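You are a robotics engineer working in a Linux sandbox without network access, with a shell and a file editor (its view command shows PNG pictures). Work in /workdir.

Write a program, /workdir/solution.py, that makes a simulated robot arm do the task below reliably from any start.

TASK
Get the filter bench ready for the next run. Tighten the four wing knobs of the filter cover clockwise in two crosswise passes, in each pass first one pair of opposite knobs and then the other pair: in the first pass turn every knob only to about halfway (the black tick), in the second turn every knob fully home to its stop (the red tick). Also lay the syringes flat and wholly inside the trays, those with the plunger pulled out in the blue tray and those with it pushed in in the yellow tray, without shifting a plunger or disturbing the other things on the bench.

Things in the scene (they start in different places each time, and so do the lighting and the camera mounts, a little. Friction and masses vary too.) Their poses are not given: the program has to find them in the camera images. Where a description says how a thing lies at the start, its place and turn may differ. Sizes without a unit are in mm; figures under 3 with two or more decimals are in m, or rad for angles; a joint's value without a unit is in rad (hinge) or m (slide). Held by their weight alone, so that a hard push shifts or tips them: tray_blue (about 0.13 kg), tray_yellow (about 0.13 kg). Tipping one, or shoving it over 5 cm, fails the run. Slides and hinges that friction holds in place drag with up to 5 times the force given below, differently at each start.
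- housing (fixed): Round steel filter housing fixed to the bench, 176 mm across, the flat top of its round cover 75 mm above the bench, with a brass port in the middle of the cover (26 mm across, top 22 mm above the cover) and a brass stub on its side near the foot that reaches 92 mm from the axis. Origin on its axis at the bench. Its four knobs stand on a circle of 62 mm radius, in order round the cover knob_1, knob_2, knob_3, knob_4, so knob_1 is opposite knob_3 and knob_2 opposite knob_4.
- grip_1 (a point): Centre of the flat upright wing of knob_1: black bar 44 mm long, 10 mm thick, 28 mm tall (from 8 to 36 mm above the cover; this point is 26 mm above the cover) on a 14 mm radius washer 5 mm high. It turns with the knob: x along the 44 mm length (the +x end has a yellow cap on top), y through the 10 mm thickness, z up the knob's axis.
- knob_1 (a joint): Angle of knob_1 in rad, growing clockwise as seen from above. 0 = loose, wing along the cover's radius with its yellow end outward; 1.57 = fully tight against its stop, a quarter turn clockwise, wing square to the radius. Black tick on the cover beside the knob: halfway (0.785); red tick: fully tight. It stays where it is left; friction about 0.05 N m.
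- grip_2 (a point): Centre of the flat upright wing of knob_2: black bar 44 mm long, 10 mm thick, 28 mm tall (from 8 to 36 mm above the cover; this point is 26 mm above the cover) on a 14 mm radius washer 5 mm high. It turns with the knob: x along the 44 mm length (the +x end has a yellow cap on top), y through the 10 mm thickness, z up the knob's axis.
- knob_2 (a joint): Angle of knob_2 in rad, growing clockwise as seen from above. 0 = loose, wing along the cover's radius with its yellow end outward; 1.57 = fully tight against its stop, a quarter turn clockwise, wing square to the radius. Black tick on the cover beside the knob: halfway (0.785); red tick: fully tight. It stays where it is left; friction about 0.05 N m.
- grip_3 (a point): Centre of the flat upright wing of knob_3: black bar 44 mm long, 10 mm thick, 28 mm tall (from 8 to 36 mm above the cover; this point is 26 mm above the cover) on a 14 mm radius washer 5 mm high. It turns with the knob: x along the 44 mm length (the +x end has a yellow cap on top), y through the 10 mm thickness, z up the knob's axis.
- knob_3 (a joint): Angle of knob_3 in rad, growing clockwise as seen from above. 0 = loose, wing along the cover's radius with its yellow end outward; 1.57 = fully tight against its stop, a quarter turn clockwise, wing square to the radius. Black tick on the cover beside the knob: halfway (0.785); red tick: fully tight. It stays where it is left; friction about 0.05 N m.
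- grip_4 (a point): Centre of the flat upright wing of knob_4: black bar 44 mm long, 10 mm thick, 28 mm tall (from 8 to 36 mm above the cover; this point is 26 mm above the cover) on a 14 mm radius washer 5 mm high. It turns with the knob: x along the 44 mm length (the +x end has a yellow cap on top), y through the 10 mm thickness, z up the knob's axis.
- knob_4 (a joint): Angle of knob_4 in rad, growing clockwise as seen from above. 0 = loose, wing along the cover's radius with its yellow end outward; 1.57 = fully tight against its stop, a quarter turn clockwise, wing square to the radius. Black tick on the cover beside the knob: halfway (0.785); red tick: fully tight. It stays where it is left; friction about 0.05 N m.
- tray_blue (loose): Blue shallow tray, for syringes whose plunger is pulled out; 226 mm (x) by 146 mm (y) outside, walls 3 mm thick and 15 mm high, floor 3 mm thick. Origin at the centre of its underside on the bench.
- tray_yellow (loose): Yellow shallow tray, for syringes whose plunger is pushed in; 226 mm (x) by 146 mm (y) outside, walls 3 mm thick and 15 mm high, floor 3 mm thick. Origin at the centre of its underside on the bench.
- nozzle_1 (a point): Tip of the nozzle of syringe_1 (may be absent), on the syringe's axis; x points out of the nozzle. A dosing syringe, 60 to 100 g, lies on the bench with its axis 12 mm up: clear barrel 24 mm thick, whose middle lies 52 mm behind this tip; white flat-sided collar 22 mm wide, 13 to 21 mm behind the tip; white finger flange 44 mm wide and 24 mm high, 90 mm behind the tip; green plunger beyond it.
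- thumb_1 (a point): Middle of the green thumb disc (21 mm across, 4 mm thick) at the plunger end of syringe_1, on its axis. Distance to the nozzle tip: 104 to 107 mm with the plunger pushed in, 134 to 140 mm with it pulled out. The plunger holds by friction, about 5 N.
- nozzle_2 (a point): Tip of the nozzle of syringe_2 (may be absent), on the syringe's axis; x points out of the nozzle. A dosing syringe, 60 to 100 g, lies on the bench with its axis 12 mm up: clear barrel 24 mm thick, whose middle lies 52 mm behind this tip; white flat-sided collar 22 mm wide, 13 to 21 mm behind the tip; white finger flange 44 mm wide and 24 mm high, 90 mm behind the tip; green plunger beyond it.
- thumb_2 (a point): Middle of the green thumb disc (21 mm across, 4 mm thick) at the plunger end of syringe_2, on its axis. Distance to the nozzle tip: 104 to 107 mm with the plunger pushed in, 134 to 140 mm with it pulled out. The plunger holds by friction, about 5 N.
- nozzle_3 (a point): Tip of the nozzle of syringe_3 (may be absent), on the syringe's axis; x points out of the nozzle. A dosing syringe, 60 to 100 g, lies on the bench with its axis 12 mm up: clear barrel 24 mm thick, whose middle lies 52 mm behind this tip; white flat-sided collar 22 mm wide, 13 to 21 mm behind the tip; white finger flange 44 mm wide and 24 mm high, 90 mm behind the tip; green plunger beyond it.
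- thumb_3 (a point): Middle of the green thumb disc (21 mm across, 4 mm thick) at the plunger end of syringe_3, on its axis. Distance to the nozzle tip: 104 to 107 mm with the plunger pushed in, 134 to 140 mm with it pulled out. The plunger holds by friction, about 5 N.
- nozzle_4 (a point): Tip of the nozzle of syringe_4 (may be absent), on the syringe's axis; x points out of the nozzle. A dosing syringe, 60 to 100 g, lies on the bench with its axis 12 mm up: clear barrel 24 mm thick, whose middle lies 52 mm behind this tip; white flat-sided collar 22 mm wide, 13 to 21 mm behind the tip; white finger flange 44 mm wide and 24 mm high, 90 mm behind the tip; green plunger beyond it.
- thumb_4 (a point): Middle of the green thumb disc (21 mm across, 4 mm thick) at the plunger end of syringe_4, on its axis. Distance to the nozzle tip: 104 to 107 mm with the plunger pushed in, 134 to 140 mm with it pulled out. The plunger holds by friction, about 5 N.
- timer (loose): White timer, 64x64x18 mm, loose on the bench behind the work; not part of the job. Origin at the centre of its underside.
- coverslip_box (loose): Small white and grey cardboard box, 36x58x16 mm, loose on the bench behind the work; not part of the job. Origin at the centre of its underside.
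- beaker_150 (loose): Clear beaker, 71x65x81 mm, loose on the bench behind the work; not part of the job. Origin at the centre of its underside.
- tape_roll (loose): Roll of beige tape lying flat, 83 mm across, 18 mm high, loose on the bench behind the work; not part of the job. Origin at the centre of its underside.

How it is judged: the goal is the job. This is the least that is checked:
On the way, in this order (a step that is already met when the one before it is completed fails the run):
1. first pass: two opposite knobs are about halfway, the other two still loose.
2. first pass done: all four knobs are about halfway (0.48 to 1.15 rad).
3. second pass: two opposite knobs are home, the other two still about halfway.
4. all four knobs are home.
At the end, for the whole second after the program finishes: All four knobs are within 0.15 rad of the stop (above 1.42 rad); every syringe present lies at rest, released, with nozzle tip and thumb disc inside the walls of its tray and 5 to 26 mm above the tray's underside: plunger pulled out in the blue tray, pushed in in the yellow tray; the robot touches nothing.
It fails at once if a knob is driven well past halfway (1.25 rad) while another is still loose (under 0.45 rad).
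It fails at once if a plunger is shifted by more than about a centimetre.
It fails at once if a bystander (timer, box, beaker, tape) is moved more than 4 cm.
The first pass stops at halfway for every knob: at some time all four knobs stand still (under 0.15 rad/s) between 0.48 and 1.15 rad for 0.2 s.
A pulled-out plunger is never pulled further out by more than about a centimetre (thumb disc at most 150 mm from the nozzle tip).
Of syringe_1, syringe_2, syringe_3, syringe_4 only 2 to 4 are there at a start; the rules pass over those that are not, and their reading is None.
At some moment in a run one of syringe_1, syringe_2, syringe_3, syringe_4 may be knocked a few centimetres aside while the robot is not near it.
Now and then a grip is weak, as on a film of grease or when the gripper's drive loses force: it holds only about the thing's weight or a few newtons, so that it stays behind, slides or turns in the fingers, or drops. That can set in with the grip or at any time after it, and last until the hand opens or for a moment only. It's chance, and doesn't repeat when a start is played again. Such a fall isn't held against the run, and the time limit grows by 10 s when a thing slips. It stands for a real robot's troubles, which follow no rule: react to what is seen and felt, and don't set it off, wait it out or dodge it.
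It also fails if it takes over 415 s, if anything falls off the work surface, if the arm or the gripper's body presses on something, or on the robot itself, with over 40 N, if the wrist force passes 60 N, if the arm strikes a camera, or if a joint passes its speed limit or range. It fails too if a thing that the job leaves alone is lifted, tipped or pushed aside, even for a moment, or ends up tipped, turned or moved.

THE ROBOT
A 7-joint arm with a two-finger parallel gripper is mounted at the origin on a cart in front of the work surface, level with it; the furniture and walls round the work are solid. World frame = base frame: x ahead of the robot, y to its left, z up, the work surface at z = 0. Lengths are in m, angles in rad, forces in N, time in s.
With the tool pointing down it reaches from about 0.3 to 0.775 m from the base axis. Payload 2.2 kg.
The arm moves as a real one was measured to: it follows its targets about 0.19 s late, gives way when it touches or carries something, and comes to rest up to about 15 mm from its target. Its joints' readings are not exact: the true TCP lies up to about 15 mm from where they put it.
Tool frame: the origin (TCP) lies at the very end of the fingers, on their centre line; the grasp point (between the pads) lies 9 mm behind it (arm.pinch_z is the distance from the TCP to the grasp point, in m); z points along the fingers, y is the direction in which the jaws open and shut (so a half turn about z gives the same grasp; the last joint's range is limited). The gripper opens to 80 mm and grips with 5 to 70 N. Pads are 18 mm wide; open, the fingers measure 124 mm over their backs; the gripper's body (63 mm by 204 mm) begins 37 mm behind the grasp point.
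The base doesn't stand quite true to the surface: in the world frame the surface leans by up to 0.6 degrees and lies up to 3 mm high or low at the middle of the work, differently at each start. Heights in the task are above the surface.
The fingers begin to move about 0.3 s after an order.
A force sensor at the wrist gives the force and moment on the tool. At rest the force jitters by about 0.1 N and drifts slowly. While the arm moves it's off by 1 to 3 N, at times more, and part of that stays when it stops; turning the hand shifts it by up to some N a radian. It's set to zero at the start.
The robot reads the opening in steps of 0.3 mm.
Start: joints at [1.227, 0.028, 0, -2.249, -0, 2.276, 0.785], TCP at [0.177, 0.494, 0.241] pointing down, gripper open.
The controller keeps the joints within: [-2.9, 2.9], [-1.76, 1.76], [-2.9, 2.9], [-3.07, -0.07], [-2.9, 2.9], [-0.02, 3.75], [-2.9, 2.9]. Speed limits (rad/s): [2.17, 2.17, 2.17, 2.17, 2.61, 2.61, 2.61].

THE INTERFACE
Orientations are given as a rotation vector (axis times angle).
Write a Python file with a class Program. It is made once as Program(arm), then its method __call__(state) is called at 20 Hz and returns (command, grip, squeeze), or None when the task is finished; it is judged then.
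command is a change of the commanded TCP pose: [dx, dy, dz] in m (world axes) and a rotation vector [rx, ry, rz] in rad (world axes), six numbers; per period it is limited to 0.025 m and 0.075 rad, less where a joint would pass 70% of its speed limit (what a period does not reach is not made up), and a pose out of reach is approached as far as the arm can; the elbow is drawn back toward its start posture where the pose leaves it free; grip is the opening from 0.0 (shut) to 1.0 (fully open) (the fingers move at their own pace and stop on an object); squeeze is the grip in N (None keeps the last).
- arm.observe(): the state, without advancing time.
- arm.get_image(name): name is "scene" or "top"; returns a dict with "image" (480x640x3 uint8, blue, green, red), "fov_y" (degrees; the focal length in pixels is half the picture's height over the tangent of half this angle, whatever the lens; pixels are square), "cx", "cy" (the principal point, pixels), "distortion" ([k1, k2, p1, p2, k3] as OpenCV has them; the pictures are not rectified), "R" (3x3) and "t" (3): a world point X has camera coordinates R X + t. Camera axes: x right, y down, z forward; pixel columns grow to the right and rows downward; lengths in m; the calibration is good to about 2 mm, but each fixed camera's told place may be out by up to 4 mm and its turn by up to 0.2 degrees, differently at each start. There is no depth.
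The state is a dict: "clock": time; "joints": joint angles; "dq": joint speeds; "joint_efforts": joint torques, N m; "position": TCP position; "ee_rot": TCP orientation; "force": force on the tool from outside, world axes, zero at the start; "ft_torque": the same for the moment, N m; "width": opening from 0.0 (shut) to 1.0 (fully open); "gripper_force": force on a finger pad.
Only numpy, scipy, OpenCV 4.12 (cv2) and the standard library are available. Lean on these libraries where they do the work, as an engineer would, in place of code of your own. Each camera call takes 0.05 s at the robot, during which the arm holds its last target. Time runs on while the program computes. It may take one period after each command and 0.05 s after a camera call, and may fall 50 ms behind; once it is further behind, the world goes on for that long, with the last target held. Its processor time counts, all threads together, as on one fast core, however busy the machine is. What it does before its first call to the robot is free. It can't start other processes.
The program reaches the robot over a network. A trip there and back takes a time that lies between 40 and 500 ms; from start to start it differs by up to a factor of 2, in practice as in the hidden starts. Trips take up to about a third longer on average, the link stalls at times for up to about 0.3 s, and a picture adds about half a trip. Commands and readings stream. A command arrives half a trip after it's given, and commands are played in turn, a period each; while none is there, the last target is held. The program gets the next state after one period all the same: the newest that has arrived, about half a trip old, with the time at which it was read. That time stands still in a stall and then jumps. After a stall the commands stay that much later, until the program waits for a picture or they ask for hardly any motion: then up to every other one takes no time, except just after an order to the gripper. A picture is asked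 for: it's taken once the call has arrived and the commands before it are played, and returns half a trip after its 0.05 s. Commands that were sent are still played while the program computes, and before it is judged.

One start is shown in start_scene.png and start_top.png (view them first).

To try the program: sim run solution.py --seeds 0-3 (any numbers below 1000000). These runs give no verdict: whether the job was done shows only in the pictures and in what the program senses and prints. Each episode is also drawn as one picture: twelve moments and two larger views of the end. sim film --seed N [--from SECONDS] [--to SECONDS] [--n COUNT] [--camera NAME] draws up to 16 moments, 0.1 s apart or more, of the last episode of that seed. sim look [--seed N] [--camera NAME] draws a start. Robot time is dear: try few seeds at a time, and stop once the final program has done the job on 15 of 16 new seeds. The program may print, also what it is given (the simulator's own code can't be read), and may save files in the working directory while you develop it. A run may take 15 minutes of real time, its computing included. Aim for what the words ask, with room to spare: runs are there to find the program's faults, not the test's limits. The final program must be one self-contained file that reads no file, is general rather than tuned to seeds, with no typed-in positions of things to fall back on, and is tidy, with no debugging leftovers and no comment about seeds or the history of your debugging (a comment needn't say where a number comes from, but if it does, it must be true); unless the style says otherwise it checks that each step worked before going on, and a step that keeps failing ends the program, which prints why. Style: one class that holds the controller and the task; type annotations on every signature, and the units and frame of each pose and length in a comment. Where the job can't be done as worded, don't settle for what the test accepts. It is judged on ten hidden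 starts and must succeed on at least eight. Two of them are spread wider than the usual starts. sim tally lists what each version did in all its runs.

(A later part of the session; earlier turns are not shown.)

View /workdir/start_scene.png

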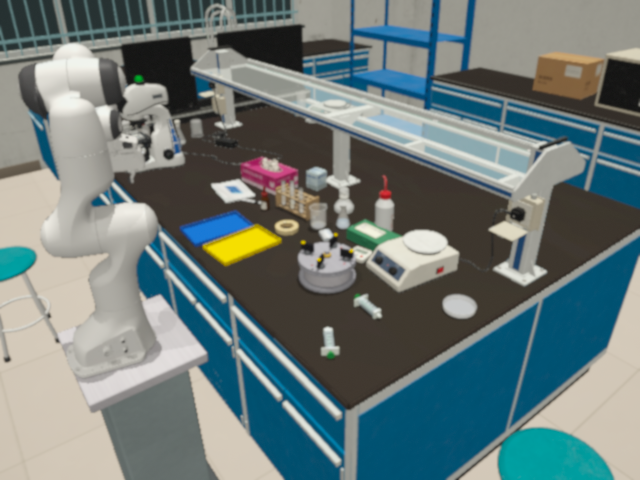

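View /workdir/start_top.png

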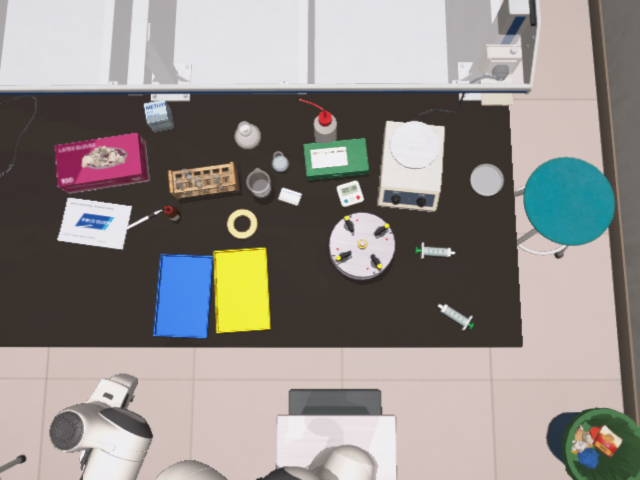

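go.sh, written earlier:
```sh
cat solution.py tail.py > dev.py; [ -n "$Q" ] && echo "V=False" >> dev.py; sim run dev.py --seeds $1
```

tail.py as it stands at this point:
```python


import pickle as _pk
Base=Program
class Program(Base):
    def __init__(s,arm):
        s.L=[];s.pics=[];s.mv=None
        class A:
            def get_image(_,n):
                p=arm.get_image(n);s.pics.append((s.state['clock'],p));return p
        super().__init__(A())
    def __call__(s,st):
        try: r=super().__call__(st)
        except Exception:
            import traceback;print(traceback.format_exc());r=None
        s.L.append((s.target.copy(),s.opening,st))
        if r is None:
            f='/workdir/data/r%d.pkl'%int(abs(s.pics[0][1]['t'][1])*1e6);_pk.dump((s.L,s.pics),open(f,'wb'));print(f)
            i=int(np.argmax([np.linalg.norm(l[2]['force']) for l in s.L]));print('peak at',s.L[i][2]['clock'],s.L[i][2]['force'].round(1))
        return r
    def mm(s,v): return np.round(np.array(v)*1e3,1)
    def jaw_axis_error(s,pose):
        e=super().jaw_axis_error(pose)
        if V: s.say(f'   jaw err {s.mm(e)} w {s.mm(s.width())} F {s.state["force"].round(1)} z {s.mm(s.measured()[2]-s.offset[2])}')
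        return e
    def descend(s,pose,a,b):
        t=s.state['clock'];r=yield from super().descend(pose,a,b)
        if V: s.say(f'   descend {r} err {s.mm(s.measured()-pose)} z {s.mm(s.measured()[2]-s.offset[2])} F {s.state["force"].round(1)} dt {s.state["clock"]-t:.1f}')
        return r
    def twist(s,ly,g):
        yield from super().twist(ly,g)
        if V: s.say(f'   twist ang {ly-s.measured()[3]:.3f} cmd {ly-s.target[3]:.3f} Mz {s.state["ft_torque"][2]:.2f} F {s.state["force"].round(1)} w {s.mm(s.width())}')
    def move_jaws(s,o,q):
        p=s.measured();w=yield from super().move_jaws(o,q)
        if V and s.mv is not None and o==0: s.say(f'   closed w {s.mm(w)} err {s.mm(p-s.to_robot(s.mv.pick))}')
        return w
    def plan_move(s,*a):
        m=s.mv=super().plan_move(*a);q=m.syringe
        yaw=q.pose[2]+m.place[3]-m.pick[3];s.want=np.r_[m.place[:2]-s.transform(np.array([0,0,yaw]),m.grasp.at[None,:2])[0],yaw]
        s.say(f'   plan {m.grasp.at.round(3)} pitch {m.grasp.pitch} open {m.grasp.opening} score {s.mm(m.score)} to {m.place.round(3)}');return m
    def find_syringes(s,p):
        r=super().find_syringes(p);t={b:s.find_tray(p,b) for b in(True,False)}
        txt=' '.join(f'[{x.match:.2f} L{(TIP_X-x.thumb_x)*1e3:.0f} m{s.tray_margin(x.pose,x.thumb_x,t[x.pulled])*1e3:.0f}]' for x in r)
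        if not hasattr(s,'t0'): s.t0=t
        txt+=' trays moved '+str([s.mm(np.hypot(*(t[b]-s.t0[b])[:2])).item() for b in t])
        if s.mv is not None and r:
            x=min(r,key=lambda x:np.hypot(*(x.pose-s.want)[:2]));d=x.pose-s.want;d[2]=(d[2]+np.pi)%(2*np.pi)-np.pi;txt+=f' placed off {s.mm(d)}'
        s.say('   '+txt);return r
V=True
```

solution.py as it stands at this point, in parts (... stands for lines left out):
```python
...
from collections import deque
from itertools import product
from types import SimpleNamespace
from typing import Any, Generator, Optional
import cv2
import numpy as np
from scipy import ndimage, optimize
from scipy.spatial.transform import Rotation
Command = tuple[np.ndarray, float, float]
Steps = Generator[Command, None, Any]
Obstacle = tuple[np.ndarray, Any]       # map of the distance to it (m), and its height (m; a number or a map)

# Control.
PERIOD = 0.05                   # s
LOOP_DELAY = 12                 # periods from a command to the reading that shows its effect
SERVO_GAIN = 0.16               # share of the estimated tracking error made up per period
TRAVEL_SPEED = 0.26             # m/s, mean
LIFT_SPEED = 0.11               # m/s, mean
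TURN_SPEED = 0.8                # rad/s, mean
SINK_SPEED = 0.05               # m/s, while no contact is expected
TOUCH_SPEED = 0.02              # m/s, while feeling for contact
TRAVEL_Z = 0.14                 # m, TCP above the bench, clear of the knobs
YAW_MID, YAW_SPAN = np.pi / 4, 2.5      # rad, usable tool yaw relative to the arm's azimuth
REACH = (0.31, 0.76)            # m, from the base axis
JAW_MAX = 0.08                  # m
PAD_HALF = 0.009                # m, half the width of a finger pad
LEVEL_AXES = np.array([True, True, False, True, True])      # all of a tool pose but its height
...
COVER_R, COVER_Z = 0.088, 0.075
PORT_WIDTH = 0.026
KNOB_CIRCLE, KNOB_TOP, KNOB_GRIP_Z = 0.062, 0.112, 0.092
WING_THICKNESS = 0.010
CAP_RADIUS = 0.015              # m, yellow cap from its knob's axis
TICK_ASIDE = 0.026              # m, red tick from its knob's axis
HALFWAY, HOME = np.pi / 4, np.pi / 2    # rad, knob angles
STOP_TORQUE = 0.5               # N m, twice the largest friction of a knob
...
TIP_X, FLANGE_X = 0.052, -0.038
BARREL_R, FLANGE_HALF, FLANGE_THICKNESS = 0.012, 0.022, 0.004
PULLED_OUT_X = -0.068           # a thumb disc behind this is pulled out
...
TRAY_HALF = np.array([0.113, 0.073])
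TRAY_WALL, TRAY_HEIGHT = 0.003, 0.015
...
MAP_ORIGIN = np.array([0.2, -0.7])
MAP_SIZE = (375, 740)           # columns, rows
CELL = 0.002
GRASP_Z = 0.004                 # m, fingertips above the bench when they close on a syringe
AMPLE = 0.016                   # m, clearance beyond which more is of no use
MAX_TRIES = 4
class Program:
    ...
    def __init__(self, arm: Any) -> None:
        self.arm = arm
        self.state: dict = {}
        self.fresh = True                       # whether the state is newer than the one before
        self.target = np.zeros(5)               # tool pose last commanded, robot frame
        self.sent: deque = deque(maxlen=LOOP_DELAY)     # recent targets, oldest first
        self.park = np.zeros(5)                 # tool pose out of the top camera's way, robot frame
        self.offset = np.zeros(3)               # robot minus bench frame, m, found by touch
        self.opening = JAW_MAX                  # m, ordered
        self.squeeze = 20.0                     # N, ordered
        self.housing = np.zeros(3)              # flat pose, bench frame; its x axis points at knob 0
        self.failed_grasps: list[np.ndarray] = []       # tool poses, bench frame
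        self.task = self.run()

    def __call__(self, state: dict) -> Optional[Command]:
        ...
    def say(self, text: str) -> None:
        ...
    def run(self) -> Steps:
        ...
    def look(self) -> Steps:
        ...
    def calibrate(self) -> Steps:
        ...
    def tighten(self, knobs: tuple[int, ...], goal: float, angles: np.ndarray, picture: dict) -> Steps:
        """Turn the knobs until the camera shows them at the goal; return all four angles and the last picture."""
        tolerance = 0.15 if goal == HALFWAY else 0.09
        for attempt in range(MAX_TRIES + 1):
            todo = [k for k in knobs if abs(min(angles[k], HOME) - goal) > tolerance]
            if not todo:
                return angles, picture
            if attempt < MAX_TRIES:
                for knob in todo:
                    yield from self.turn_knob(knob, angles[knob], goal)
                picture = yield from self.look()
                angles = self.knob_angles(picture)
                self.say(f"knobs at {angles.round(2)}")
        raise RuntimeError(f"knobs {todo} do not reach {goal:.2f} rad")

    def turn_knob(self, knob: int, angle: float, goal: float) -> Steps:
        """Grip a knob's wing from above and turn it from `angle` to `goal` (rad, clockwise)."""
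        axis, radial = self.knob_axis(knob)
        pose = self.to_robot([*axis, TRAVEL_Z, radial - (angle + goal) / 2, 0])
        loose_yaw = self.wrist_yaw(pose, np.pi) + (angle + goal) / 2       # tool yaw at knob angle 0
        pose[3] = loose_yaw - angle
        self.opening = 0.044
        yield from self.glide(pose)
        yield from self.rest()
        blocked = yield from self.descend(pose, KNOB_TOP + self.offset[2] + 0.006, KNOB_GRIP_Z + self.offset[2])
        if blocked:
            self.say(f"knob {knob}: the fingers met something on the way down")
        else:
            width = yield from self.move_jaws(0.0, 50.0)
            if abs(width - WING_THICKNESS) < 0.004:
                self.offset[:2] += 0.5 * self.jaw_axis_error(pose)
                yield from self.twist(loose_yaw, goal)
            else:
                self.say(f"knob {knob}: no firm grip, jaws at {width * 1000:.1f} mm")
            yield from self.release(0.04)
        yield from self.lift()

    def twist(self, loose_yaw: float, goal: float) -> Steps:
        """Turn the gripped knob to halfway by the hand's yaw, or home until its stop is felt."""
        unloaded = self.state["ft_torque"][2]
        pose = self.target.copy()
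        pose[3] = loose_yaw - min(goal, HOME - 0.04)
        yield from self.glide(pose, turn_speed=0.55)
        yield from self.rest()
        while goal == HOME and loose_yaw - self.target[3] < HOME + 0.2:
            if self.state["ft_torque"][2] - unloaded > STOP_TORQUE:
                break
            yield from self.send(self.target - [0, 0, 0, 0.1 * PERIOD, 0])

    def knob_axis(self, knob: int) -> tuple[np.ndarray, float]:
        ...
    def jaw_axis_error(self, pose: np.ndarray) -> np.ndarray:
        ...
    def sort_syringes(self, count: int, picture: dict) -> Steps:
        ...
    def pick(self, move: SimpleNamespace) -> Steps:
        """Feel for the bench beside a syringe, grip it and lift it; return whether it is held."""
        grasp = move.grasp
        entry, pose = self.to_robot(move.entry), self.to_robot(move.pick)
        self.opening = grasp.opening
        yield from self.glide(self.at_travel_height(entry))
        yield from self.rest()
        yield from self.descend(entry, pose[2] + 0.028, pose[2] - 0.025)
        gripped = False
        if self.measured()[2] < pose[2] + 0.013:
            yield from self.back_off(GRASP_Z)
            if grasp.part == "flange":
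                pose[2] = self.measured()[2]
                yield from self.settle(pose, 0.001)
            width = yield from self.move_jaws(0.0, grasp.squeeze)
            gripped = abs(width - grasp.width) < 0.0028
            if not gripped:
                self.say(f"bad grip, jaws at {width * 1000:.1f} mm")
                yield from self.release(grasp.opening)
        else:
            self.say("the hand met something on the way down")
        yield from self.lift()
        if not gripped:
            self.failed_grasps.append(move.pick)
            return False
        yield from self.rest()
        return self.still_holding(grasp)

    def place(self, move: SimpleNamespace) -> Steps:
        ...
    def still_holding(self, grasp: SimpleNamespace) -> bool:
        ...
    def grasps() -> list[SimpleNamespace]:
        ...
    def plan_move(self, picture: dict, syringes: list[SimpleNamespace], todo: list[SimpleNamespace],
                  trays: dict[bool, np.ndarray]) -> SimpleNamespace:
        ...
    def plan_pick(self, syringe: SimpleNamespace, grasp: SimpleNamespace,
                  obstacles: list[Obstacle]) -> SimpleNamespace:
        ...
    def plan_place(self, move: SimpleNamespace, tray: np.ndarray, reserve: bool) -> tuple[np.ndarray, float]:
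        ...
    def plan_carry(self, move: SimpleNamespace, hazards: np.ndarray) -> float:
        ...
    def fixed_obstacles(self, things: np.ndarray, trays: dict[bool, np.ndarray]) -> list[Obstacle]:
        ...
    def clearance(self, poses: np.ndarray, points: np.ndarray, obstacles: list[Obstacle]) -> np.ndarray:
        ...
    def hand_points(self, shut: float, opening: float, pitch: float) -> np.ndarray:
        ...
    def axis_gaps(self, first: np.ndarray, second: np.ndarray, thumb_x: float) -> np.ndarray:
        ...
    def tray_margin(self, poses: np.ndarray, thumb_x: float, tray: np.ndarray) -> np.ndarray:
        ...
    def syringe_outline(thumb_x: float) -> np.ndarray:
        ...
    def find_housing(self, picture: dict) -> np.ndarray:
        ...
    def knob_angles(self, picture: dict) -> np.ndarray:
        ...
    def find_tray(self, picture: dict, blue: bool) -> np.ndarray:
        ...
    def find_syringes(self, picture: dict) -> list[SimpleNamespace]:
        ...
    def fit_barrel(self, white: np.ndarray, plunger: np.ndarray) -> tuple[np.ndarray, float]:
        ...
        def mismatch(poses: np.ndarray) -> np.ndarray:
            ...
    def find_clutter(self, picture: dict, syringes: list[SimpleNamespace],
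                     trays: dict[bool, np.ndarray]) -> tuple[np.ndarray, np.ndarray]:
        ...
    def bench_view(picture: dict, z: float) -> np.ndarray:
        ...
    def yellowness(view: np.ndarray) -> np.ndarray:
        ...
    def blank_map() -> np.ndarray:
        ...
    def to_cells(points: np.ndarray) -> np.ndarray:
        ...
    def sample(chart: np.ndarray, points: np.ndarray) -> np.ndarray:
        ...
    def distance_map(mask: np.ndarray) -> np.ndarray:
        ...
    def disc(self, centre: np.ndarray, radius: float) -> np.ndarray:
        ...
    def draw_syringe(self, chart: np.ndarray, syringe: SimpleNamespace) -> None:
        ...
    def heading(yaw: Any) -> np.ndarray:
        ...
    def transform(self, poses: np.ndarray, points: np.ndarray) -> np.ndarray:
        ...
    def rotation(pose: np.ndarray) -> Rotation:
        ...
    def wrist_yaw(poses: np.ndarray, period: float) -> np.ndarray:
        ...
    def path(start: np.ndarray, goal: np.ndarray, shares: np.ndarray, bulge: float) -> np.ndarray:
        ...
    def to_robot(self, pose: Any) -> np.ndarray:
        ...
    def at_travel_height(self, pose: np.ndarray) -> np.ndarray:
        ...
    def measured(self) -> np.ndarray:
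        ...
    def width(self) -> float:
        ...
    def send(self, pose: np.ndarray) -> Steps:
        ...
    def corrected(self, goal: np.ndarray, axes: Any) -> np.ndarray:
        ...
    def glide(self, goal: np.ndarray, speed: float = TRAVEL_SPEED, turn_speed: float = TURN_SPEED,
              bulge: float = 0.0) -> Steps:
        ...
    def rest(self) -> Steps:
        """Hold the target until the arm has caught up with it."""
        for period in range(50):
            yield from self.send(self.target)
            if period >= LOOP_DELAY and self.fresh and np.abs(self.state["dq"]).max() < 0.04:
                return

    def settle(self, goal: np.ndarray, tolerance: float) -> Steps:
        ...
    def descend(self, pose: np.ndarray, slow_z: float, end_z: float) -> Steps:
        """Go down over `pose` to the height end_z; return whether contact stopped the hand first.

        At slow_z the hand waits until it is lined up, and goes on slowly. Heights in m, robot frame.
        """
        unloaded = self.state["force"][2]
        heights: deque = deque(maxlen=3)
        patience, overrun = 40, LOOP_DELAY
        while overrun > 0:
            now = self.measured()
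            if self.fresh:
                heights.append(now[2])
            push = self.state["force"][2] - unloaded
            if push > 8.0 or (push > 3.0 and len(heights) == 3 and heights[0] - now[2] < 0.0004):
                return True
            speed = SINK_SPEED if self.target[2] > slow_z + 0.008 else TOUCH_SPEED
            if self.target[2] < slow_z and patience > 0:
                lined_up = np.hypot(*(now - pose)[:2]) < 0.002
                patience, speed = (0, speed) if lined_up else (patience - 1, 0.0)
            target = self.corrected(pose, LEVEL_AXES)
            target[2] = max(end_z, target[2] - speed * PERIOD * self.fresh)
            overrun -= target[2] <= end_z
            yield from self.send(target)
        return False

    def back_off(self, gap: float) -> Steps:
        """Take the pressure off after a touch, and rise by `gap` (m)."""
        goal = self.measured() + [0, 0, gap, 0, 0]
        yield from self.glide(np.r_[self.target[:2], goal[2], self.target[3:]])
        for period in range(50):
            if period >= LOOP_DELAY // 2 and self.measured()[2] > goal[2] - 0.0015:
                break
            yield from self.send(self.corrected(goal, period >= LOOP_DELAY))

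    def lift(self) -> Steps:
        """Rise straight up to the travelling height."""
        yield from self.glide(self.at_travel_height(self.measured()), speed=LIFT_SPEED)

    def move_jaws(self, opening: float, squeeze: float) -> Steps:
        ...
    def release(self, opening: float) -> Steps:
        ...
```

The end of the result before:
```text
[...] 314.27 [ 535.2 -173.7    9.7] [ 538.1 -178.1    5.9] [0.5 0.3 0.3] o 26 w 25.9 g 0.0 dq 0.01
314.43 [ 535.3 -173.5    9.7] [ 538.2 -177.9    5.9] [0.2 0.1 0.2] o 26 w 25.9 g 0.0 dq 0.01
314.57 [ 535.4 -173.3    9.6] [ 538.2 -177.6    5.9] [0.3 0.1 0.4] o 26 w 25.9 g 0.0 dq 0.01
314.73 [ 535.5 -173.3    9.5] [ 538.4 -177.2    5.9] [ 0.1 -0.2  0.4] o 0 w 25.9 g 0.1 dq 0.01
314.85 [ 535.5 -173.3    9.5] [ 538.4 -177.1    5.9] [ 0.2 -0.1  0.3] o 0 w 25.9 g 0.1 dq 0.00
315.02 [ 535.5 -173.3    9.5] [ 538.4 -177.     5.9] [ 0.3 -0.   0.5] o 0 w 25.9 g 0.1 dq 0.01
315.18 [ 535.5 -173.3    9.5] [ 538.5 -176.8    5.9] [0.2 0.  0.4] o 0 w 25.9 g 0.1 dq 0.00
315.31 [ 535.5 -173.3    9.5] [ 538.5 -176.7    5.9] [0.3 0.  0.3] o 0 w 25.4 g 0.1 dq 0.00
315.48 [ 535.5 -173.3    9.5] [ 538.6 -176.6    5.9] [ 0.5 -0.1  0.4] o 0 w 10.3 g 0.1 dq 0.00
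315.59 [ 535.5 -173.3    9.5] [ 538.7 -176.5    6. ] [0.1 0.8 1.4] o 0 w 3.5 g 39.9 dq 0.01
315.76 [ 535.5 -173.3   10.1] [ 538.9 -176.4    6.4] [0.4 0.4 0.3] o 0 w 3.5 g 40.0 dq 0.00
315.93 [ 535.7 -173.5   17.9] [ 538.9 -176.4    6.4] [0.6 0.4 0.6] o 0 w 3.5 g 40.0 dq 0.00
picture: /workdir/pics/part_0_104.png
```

```bash
cd /workdir; cat > ed.py <<'E'
s=open('solution.py').read()
def R(a,b):
    global s
    assert s.count(a)==1,a
    s=s.replace(a,b)
def W(): open('solution.py','w').write(s)
E
python3 - <<'E'
from ed import *
R('''        for period in range(50):
            yield from self.send(self.target)
            if period >= LOOP_DELAY and self.fresh and np.abs(self.state["dq"]).max() < 0.04:
                return
''','''        poses: deque = deque(maxlen=4)
        for period in range(50):
            yield from self.send(self.target)
            if self.fresh:
                poses.append(self.measured() * [1, 1, 1, 0.1, 0.1])
            if period >= LOOP_DELAY and len(poses) == 4 and np.ptp(poses, axis=0).max() < 0.002:
                return
''')
R("TRAVEL_SPEED = 0.26 ","TRAVEL_SPEED = 0.29 ")
R('''        tolerance = 0.15 if goal == HALFWAY else 0.09
        for attempt in range(MAX_TRIES + 1):
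            todo = [k for k in knobs if abs(min(angles[k], HOME) - goal) > tolerance]
''','''        for attempt in range(MAX_TRIES + 1):
            todo = [k for k in knobs
                    if abs(min(angles[k], HOME) - goal) > 0.14 or (goal == HOME and not self.stop_felt[k])]
''')
R('''"""Turn the knobs until the camera shows them at the goal; return all four angles and the last picture."""''',
'''"""Turn the knobs until they are seen at `goal` (rad), and for home until the stop has been felt too.

        Returns all four angles (rad) and the last picture.
        """''')
R("yield from self.twist(loose_yaw, goal)","self.stop_felt[knob] = yield from self.twist(loose_yaw, goal)")
R('''        """Turn the gripped knob to halfway by the hand's yaw, or home until its stop is felt."""
        unloaded = self.state["ft_torque"][2]
        pose = self.target.copy()
        pose[3] = loose_yaw - min(goal, HOME - 0.04)
''','''        """Turn the gripped knob to halfway by the hand's yaw, or home by feel; return whether the stop was felt."""
        pose = self.target.copy()
        pose[3] = loose_yaw - goal - 0.025      # the wrist gives way by about this much
''')
R('''        while goal == HOME and loose_yaw - self.target[3] < HOME + 0.2:
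            if self.state["ft_torque"][2] - unloaded > STOP_TORQUE:
                break
            yield from self.send(self.target - [0, 0, 0, 0.1 * PERIOD, 0])
''','''        while goal == HOME and loose_yaw - self.target[3] < HOME + 0.3:
            if self.state["ft_torque"][2] > STOP_TORQUE:
                return loose_yaw - self.measured()[3] > HOME - 0.1
            yield from self.send(self.target - [0, 0, 0, 0.1 * PERIOD, 0])
        return False
''')
R('''        self.failed_grasps:''','''        self.stop_felt = [False] * 4            # for each knob
        self.failed_grasps:''')
R('''        self.opening = JAW_MAX                  # m, ordered
''','''        self.drag = np.zeros(2)                 # xy, m: target minus hand on the last way down, from joint friction
        self.opening = JAW_MAX                  # m, ordered
''')
R('''            target = self.corrected(pose, LEVEL_AXES)
''','''            self.drag = np.clip(self.target[:2] - now[:2], -0.008, 0.008)
            target = self.corrected(pose, LEVEL_AXES)
''')
R('''        """Rise straight up to the travelling height."""
        yield from self.glide(self.at_travel_height(self.measured()), speed=LIFT_SPEED)
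''','''        """Rise straight up to the travelling height. Joint friction now draws the hand the other way."""
        start = self.measured() - [*self.drag, 0, 0, 0]
        yield from self.send(start)
        yield from self.glide(self.at_travel_height(start), speed=LIFT_SPEED)
''')
R("yield from self.settle(pose, 0.001)","yield from self.settle(pose, 0.0015)")
W()
E
cat >> tail.py <<'E'
E
python3 - <<'E'
s=open('/workdir/tail.py').read()
s=s.replace("yield from super().twist(ly,g)","r=yield from super().twist(ly,g)").replace("""w {s.mm(s.width())}')
    def move_jaws""","""w {s.mm(s.width())}')
        return r
    def move_jaws""")
open('/workdir/tail.py','w').write(s)
E
bash go.sh 137; bash go.sh 151
```

```text
seed 137: ran (247.31 s, 2.43 s of it while the program computed)
  peaks (forces smoothed over 0.04 s; joint_speed as a share of its limit): {'wrist_N': 12.03, 'joint_speed': 0.5}
  printed:
    [  0.0 s]    [0.96 L143 m-541] [0.97 L138 m-340] [0.97 L108 m-744] [0.96 L107 m-606] trays moved [0.0, 0.0]
    [  0.0 s] housing at [ 0.556 -0.015  1.174], knobs at [-0.02  0.05  0.24  0.07], 4 syringes
    [  6.9 s]    descend True err [  0.   -0.3 -61.5   5.6  -0.2] z 78.5 F [-4.3  0.2  6.5] dt 3.1
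    [  9.1 s]    jaw err [5.2 2.1] w 24.1 F [-2.6  1.1  1.7] z 77.8
    [ 18.4 s]    descend True err [  0.1  -0.  -63.8  -0.9  -0.2] z 76.2 F [-3.   0.1  5.7] dt 4.2
    [ 20.8 s]    jaw err [  4.4 -10.8] w 24.9 F [-1.2 -3.8  1.3] z 77.7
    [ 23.2 s] robot minus camera: [ 9.6 -8.7  4.8] mm
    [ 28.0 s]    descend False err [ -0.   -0.6 -45.3   3.3  -5.9] z 94.7 F [ 0.1 -0.   0.3] dt 3.1
    [ 29.2 s]    jaw err [ 0. -0.] w 9.8 F [-5.8 -0.4  4.1] z 94.9
    [ 31.4 s]    twist ang 0.786 cmd 0.810 Mz 0.09 F [-4.1 -0.1  0.8] w 9.8
    [ 38.0 s]    descend False err [ -2.8   0.4 -44.6   0.2  -1.4] z 95.4 F [ 0.4  0.2 -0. ] dt 2.5
    [ 39.1 s]    jaw err [-0.1  0.1] w 10.1 F [-4.7  0.6  3.6] z 95.2
    [ 40.9 s]    twist ang 0.778 cmd 0.810 Mz 0.22 F [-0.3  0.6  0.2] w 10.1
    [ 46.5 s] knobs at [0.78 0.05 0.79 0.07]
    [ 52.9 s]    descend False err [ -0.1  -0.1 -45.5   0.1  -0.8] z 94.5 F [ 0.1 -0.8  0.1] dt 2.6
    [ 54.1 s]    jaw err [-0.6 -1.2] w 9.8 F [-6.4 -0.8  5.9] z 94.5
    [ 56.2 s]    twist ang 0.782 cmd 0.810 Mz 0.21 F [-6.9 -0.6  2.7] w 9.8
    [ 66.5 s]    descend False err [ -3.7   0.1 -44.7  -0.3  -0.6] z 95.3 F [-0.8  0.3  0. ] dt 2.5
    [ 67.8 s]    jaw err [0.4 0.7] w 9.8 F [-3.7  0.7  5. ] z 94.4
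    [ 69.9 s]    twist ang 0.780 cmd 0.810 Mz 0.12 F [-3.6  0.9  1.6] w 9.8
    [ 75.4 s] knobs at [0.78 0.86 0.79 0.7 ]
    [ 81.9 s]    descend False err [  0.   -0.2 -45.4   2.2  -1.3] z 94.6 F [ 0.1 -0.3 -0.3] dt 2.9
    [ 83.0 s]    jaw err [ 0. -0.] w 9.8 F [-2.6 -0.3  2.6] z 94.8
    [ 85.7 s]    twist ang 1.566 cmd 1.641 Mz 0.55 F [-2.5 -0.6  2.1] w 9.8
    [ 92.3 s]    descend False err [ -2.7   0.8 -45.4   0.6  -1. ] z 94.6 F [ 0.2 -0.6  0.2] dt 2.5
    [ 93.5 s]    jaw err [ 0.1 -0.2] w 9.8 F [-4.   0.9  4. ] z 95.1
    [ 96.6 s]    twist ang 1.610 cmd 1.686 Mz 0.54 F [-2.1  0.6  0.8] w 10.1
    [102.1 s] knobs at [1.63 0.86 1.57 0.7 ]
    [108.7 s]    descend False err [  0.1   0.1 -45.3   1.9   2. ] z 94.7 F [-0.4  0.3 -0.1] dt 2.8
    [109.8 s]    jaw err [-0.9 -0.3] w 10.1 F [-3.8  0.4  3.4] z 94.7
    [112.8 s]    twist ang 1.625 cmd 1.696 Mz 0.53 F [-3.3  0.2  2.9] w 10.3
    [119.5 s]    descend False err [ -2.9  -0.1 -44.2   0.5  -1.1] z 95.8 F [-0.3  0.9 -0.1] dt 2.5
    [120.8 s]    jaw err [0.6 0.3] w 9.8 F [-5.2  1.1  5.8] z 94.9
    [123.7 s]    twist ang 1.561 cmd 1.651 Mz 0.53 F [-5.1  1.1  3.7] w 9.8
    [129.0 s] knobs at [1.63 1.69 1.57 1.5 ]
    [129.0 s]    [0.96 L144 m-557] [0.97 L138 m-340] [0.97 L108 m-744] [0.96 L107 m-606] trays moved [0.0, 0.0]
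    [129.0 s]    plan [-0.006  0.     0.   ] pitch 0.0 open 0.056 score 16.0 to [ 0.428  0.198  0.007 -0.279 -0.   ]
    [129.0 s] 4 to go; taking the one at [ 0.549 -0.355] by its barrel
    [139.4 s]    descend True err [ 0.3 -0.3 -2.8  0.3 -0.8] z 1.2 F [-2.8  1.6  5.3] dt 4.7
    [141.4 s]    closed w 23.4 err [ 3.4 -2.1 -0.   0.1 -2.1]
    [151.6 s]    descend True err [ 1.1  0.2 -4.2  5.2  5.2] z 2.8 F [-0.9 -1.2  3.5] dt 4.4
    [157.6 s]    [0.97 L138 m-340] [0.93 L140 m15] [0.97 L108 m-744] [0.96 L107 m-606] trays moved [0.0, 0.0] placed off [-0.9 -1.4 -5.5]
    [157.6 s]    plan [-0.006  0.     0.   ] pitch 0.0 open 0.056 score 16.0 to [ 0.42   0.498  0.007  0.834 -0.   ]
    [157.6 s] 3 to go; taking the one at [ 0.46  -0.297] by its barrel
    [168.3 s]    descend True err [ 0.  -0.2 -4.  -0.3 -0.6] z -0.0 F [-6.4  4.  11. ] dt 5.2
    [172.3 s]    closed w 23.4 err [ 3.2 -2.2 -1.5 -0.3  1.4]
    [182.2 s]    descend True err [ 0.5  0.7 -2.6  0.   1. ] z 4.4 F [-1.3 -1.6  5.1] dt 4.4
    [187.5 s]    [0.97 L138 m-340] [0.93 L140 m15] [0.96 L107 m-606] [0.95 L105 m17] trays moved [0.0, 0.0] placed off [ -3.3  -6.8 -16.5]
    [187.5 s]    plan [-0.038  0.02   1.571] pitch 0.0 open 0.026 score 6.4 to [0.446 0.262 0.007 1.553 0.   ]
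    [187.5 s] 2 to go; taking the one at [ 0.465 -0.129] by its flange
    [196.9 s]    descend True err [ 0.1 -0.6 -5.7  6.9 -0.2] z -1.7 F [-2.4  0.7  5.2] dt 5.6
    [201.6 s]    closed w 3.5 err [ 0.9  1.  -2.9 -4.1 -1.7]
    [210.5 s]    descend True err [ 1.1  1.1 -3.8 -4.3  1.1] z 3.2 F [-1.2 -0.1  2.9] dt 4.6
    [216.1 s]    [0.93 L140 m15] [0.93 L135 m30] [0.96 L107 m-606] [0.95 L105 m17] trays moved [0.0, 0.0] placed off [  3.9  -6.7 -25.1]
    [216.1 s]    plan [-0.038 -0.02   1.571] pitch 0.0 open 0.026 score -4.6 to [ 0.519  0.505  0.007  1.881 -0.   ]
    [216.1 s] 1 to go; taking the one at [ 0.654 -0.124] by its flange
    [225.4 s]    descend True err [ 0.5 -0.2 -3.7  0.5 -0.8] z 0.3 F [-3.1  0.3  3.5] dt 4.9
    [230.4 s]    closed w 3.3 err [ 1.3  5.4 -1.   7.7  3.1]
    [239.7 s]    descend True err [ 0.4  0.6 -3.3 -2.   0.5] z 3.7 F [-1.4 -0.7  2.8] dt 4.4
    [245.3 s]    [0.93 L140 m15] [0.93 L135 m30] [0.95 L105 m17] [0.95 L105 m18] trays moved [0.0, 0.1] placed off [  1.3  -7.3 -51.2]
    [245.3 s] done: all knobs are home and all syringes lie in their trays
    /workdir/data/r613326.pkl
    peak at 28.9 [-13.    1.6  10.2]
seed 137 drawn, picture: /workdir/pics/film_20_137.png
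1 run
seed 151: ran (292.09 s, 4.71 s of it while the program computed)
  peaks (forces smoothed over 0.04 s; joint_speed as a share of its limit): {'wrist_N': 13.04, 'joint_speed': 0.52}
  printed:
    [  0.0 s]    [0.92 L143 m-366] [0.95 L141 m-275] [0.88 L110 m-900] [0.94 L109 m-646] trays moved [0.0, 0.0]
    [  0.0 s] housing at [ 0.516 -0.079  0.958], knobs at [-0.07  0.12  0.13  0.02], 4 syringes
    [  6.9 s]    descend True err [ -1.6  -0.3 -63.6  10.5   1.1] z 76.4 F [-4.6  0.7  7.6] dt 3.0
    [ 11.0 s]    jaw err [3.7 0.6] w 24.9 F [ 2.  -0.3 -2. ] z 79.1
    [ 19.5 s]    descend True err [ -1.1   0.6 -64.8  -5.    1.4] z 75.2 F [-3.9  1.1  7.6] dt 3.4
    [ 23.9 s]    jaw err [ 1.4 -8.3] w 24.9 F [ 5.2 -4.  -5.2] z 78.7
    [ 26.2 s] robot minus camera: [ 5.1 -7.7  1.6] mm
    [ 31.0 s]    descend False err [ -0.1  -0.9 -45.3   4.5  -7.2] z 94.7 F [-0.   0.4  0.3] dt 3.1
    [ 32.2 s]    jaw err [ 0.4 -0.2] w 10.1 F [-6.2  0.9  5.8] z 94.8
    [ 34.5 s]    twist ang 0.784 cmd 0.810 Mz 0.11 F [-3.   0.2  0.8] w 9.8
    [ 41.1 s]    descend False err [ -2.8   0.8 -44.1  -0.1  -0.9] z 95.9 F [0.2 0.  0. ] dt 2.5
    [ 42.3 s]    jaw err [-0.5  0.4] w 10.1 F [-1.4  0.5  2.1] z 95.0
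    [ 44.2 s]    twist ang 0.781 cmd 0.810 Mz 0.15 F [ 0.6  1.  -0.1] w 9.8
    [ 49.8 s] knobs at [0.77 0.12 0.85 0.02]
    [ 56.8 s]    descend False err [ -0.    0.  -45.5   1.2   1.6] z 94.5 F [-0.2 -0.5  0.4] dt 2.8
    [ 57.9 s]    jaw err [-1.1 -1.2] w 9.8 F [-4.3  0.3  4.1] z 94.3
    [ 59.9 s]    twist ang 0.784 cmd 0.810 Mz 0.17 F [-3.   0.8  0.7] w 9.8
    [ 66.4 s]    descend False err [ -2.1   0.2 -45.2  -0.1   0.3] z 94.8 F [-0.3 -0.4  0.1] dt 2.6
    [ 67.7 s]    jaw err [0.9 1.2] w 9.8 F [-5.3  2.1  6.3] z 94.2
    [ 69.8 s]    twist ang 0.778 cmd 0.810 Mz 0.21 F [ 0.5  2.5 -0.6] w 9.8
    [ 75.1 s] knobs at [0.77 0.87 0.85 0.75]
    [ 81.3 s]    descend False err [  0.   -0.2 -45.5   5.5  -0.8] z 94.5 F [ 0.3 -0.1  0.3] dt 2.6
    [ 82.4 s]    jaw err [ 0.1 -0.6] w 9.8 F [-1.6  0.4  2.4] z 94.5
    [ 84.9 s]    twist ang 1.569 cmd 1.636 Mz 0.51 F [-3.2  0.1  4.4] w 9.8
    [ 91.6 s]    descend False err [ -2.2   0.6 -45.5  -0.6  -0.9] z 94.5 F [ 0.2 -0.1  0.2] dt 2.5
    [ 92.7 s]    jaw err [ 0.  -0.1] w 10.1 F [-1.   0.2  1.1] z 94.9
    [ 95.8 s]    twist ang 1.619 cmd 1.701 Mz 0.51 F [ 0.2  0.2 -0. ] w 10.1
    [101.4 s] knobs at [1.58 0.87 1.56 0.75]
    [108.3 s]    descend False err [ -0.1  -0.2 -45.    7.    1.7] z 95.0 F [-0.1 -0.1  0. ] dt 2.9
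    [109.4 s]    jaw err [-1.  -0.1] w 9.8 F [-3.7  0.7  3.9] z 95.0
    [112.3 s]    twist ang 1.599 cmd 1.681 Mz 0.52 F [-3.1  0.7  2.8] w 10.1
    [119.0 s]    descend False err [ -2.7   0.2 -45.    1.5   0.2] z 95.0 F [-0.1  0.1  0.2] dt 2.6
    [120.3 s]    jaw err [0.8 0.2] w 9.8 F [-4.4  1.   6.4] z 95.0
    [123.1 s]    twist ang 1.565 cmd 1.651 Mz 0.52 F [-7.6  1.5  8.4] w 9.8
    [128.4 s] knobs at [1.58 1.69 1.56 1.5 ]
    [128.4 s]    [0.95 L141 m-275] [0.92 L142 m-370] [0.88 L110 m-900] [0.94 L109 m-646] trays moved [0.1, 0.1]
    [128.4 s]    plan [-0.006  0.     0.   ] pitch 0.0 open 0.056 score 14.5 to [ 0.454  0.119  0.007  0.59  -0.   ]
    [128.4 s] 4 to go; taking the one at [ 0.608 -0.295] by its barrel
    [139.2 s]    descend True err [ 0.4 -0.2 -0.2 -1.4 -0.6] z 3.8 F [-1.9  1.1  4. ] dt 4.8
    [141.3 s]    closed w 23.4 err [ 3.3 -1.5  2.3 -3.   4.3]
    [150.1 s]    descend True err [ 1.   0.3 -2.7 -1.8  2. ] z 4.3 F [-0.5  0.1  2.8] dt 4.5
    [155.9 s]    [0.95 L141 m-275] [0.88 L110 m-900] [0.90 L140 m4] [0.94 L109 m-645] trays moved [0.1, 0.1] placed off [-6.3 -6.1 -9.5]
    [155.9 s]    plan [-0.006  0.     0.   ] pitch 0.0 open 0.056 score 16.0 to [ 0.558  0.489  0.007 -0.702  0.   ]
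    [155.9 s] 3 to go; taking the one at [ 0.386 -0.444] by its barrel
    [166.9 s]    descend True err [-0.1 -0.1 -3.4 -0.  -0.4] z 0.6 F [-2.2  4.9 15.2] dt 4.7
    [170.8 s]    closed w 23.4 err [ 2.5 -3.1 -0.9 -0.   6.8]
    [176.8 s] the syringe has slipped out of the fingers
    [179.8 s]    [0.95 L141 m-275] [0.88 L108 m-905] [0.90 L140 m4] [0.94 L109 m-646] trays moved [0.1, 0.1] placed off [ -119.5  -375.3 -1858.7]
    [179.8 s]    plan [-0.006  0.     0.   ] pitch 0.0 open 0.056 score 16.0 to [ 0.557  0.489  0.007 -0.709  0.   ]
    [179.8 s] 3 to go; taking the one at [ 0.405 -0.449] by its barrel
    [190.6 s]    descend True err [-0.  -0.2 -2.9 -0.2 -0.3] z 1.1 F [-3.   5.1 13.8] dt 4.7
    [194.8 s]    closed w 23.4 err [ 2.6 -3.  -0.4 -0.2  7. ]
    [205.3 s]    descend True err [ 0.8  0.9 -0.9 -0.5  0.3] z 6.1 F [ 0.1 -0.5  3.1] dt 4.4
    [212.0 s]    [0.95 L141 m-275] [0.90 L140 m4] [0.94 L109 m-646] [0.97 L105 m26] trays moved [0.1, 0.1] placed off [ -7.6   3.1 -10.2]
    [212.0 s]    plan [-0.038 -0.02   1.571] pitch 0.0 open 0.026 score 6.4 to [0.448 0.466 0.007 1.127 0.   ]
    [212.0 s] 2 to go; taking the one at [ 0.39  -0.229] by its flange
    [221.4 s]    descend True err [-0.2 -0.6 -5.5  8.8  0.5] z -1.5 F [-3.   2.   6.2] dt 5.0
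    [227.0 s]    closed w 3.5 err [-0.9 -1.1 -2.6 -1.   4.1]
    [236.8 s]    descend True err [ 1.2  2.  -3.2 -0.6  5.7] z 3.8 F [-1.  -0.6  4.6] dt 4.6
    [242.1 s]    [0.95 L141 m-275] [0.90 L140 m4] [0.97 L106 m20] [0.97 L105 m26] trays moved [0.1, 0.0] placed off [ -0.2  -1.  -10. ]
    [242.1 s]    plan [-0.038 -0.02   1.571] pitch 0.0 open 0.026 score 1.4 to [ 0.515  0.075  0.007 -1.242 -0.   ]
    [242.1 s] 1 to go; taking the one at [ 0.633 -0.192] by its flange
    [251.6 s]    descend True err [ 0.4 -0.2 -1.8 -1.3  1.1] z 2.2 F [-1.4  0.6  4.1] dt 5.0
    [255.6 s]    closed w 3.8 err [ 1.1 -0.6  0.1 -0.4 -2.5]
    [257.6 s] the syringe has slipped out of the fingers
    [261.4 s]    [0.95 L142 m-270] [0.90 L140 m4] [0.97 L107 m20] [0.96 L105 m26] trays moved [0.1, 0.0] placed off [ -101.5     3.3 -2889.3]
    [261.4 s]    plan [-0.038 -0.02   1.571] pitch 0.0 open 0.026 score 3.0 to [ 0.515  0.075  0.007 -1.242 -0.   ]
    [261.4 s] 1 to go; taking the one at [ 0.634 -0.186] by its flange
    [270.6 s]    descend True err [ 0.5 -0.2 -1.8 -1.2  0.9] z 2.2 F [-1.8  1.   5.2] dt 4.6
    [274.5 s]    closed w 3.5 err [ 1.2 -0.7  0.3 -0.3  0.2]
    [282.6 s]    descend True err [ 1.6  0.1 -2.   0.5  1.8] z 5.0 F [ 0.  -0.7  2.5] dt 4.3
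    [289.9 s]    [0.90 L140 m4] [0.92 L139 m14] [0.97 L107 m20] [0.97 L105 m26] trays moved [0.1, 0.0] placed off [ 2.3  0.6 -9.3]
    [289.9 s] done: all knobs are home and all syringes lie in their trays
    /workdir/data/r609916.pkl
    peak at 23.7333 [10.1 11.6 -9.1]
seed 151 drawn, picture: /workdir/pics/film_21_151.png
1 run
```

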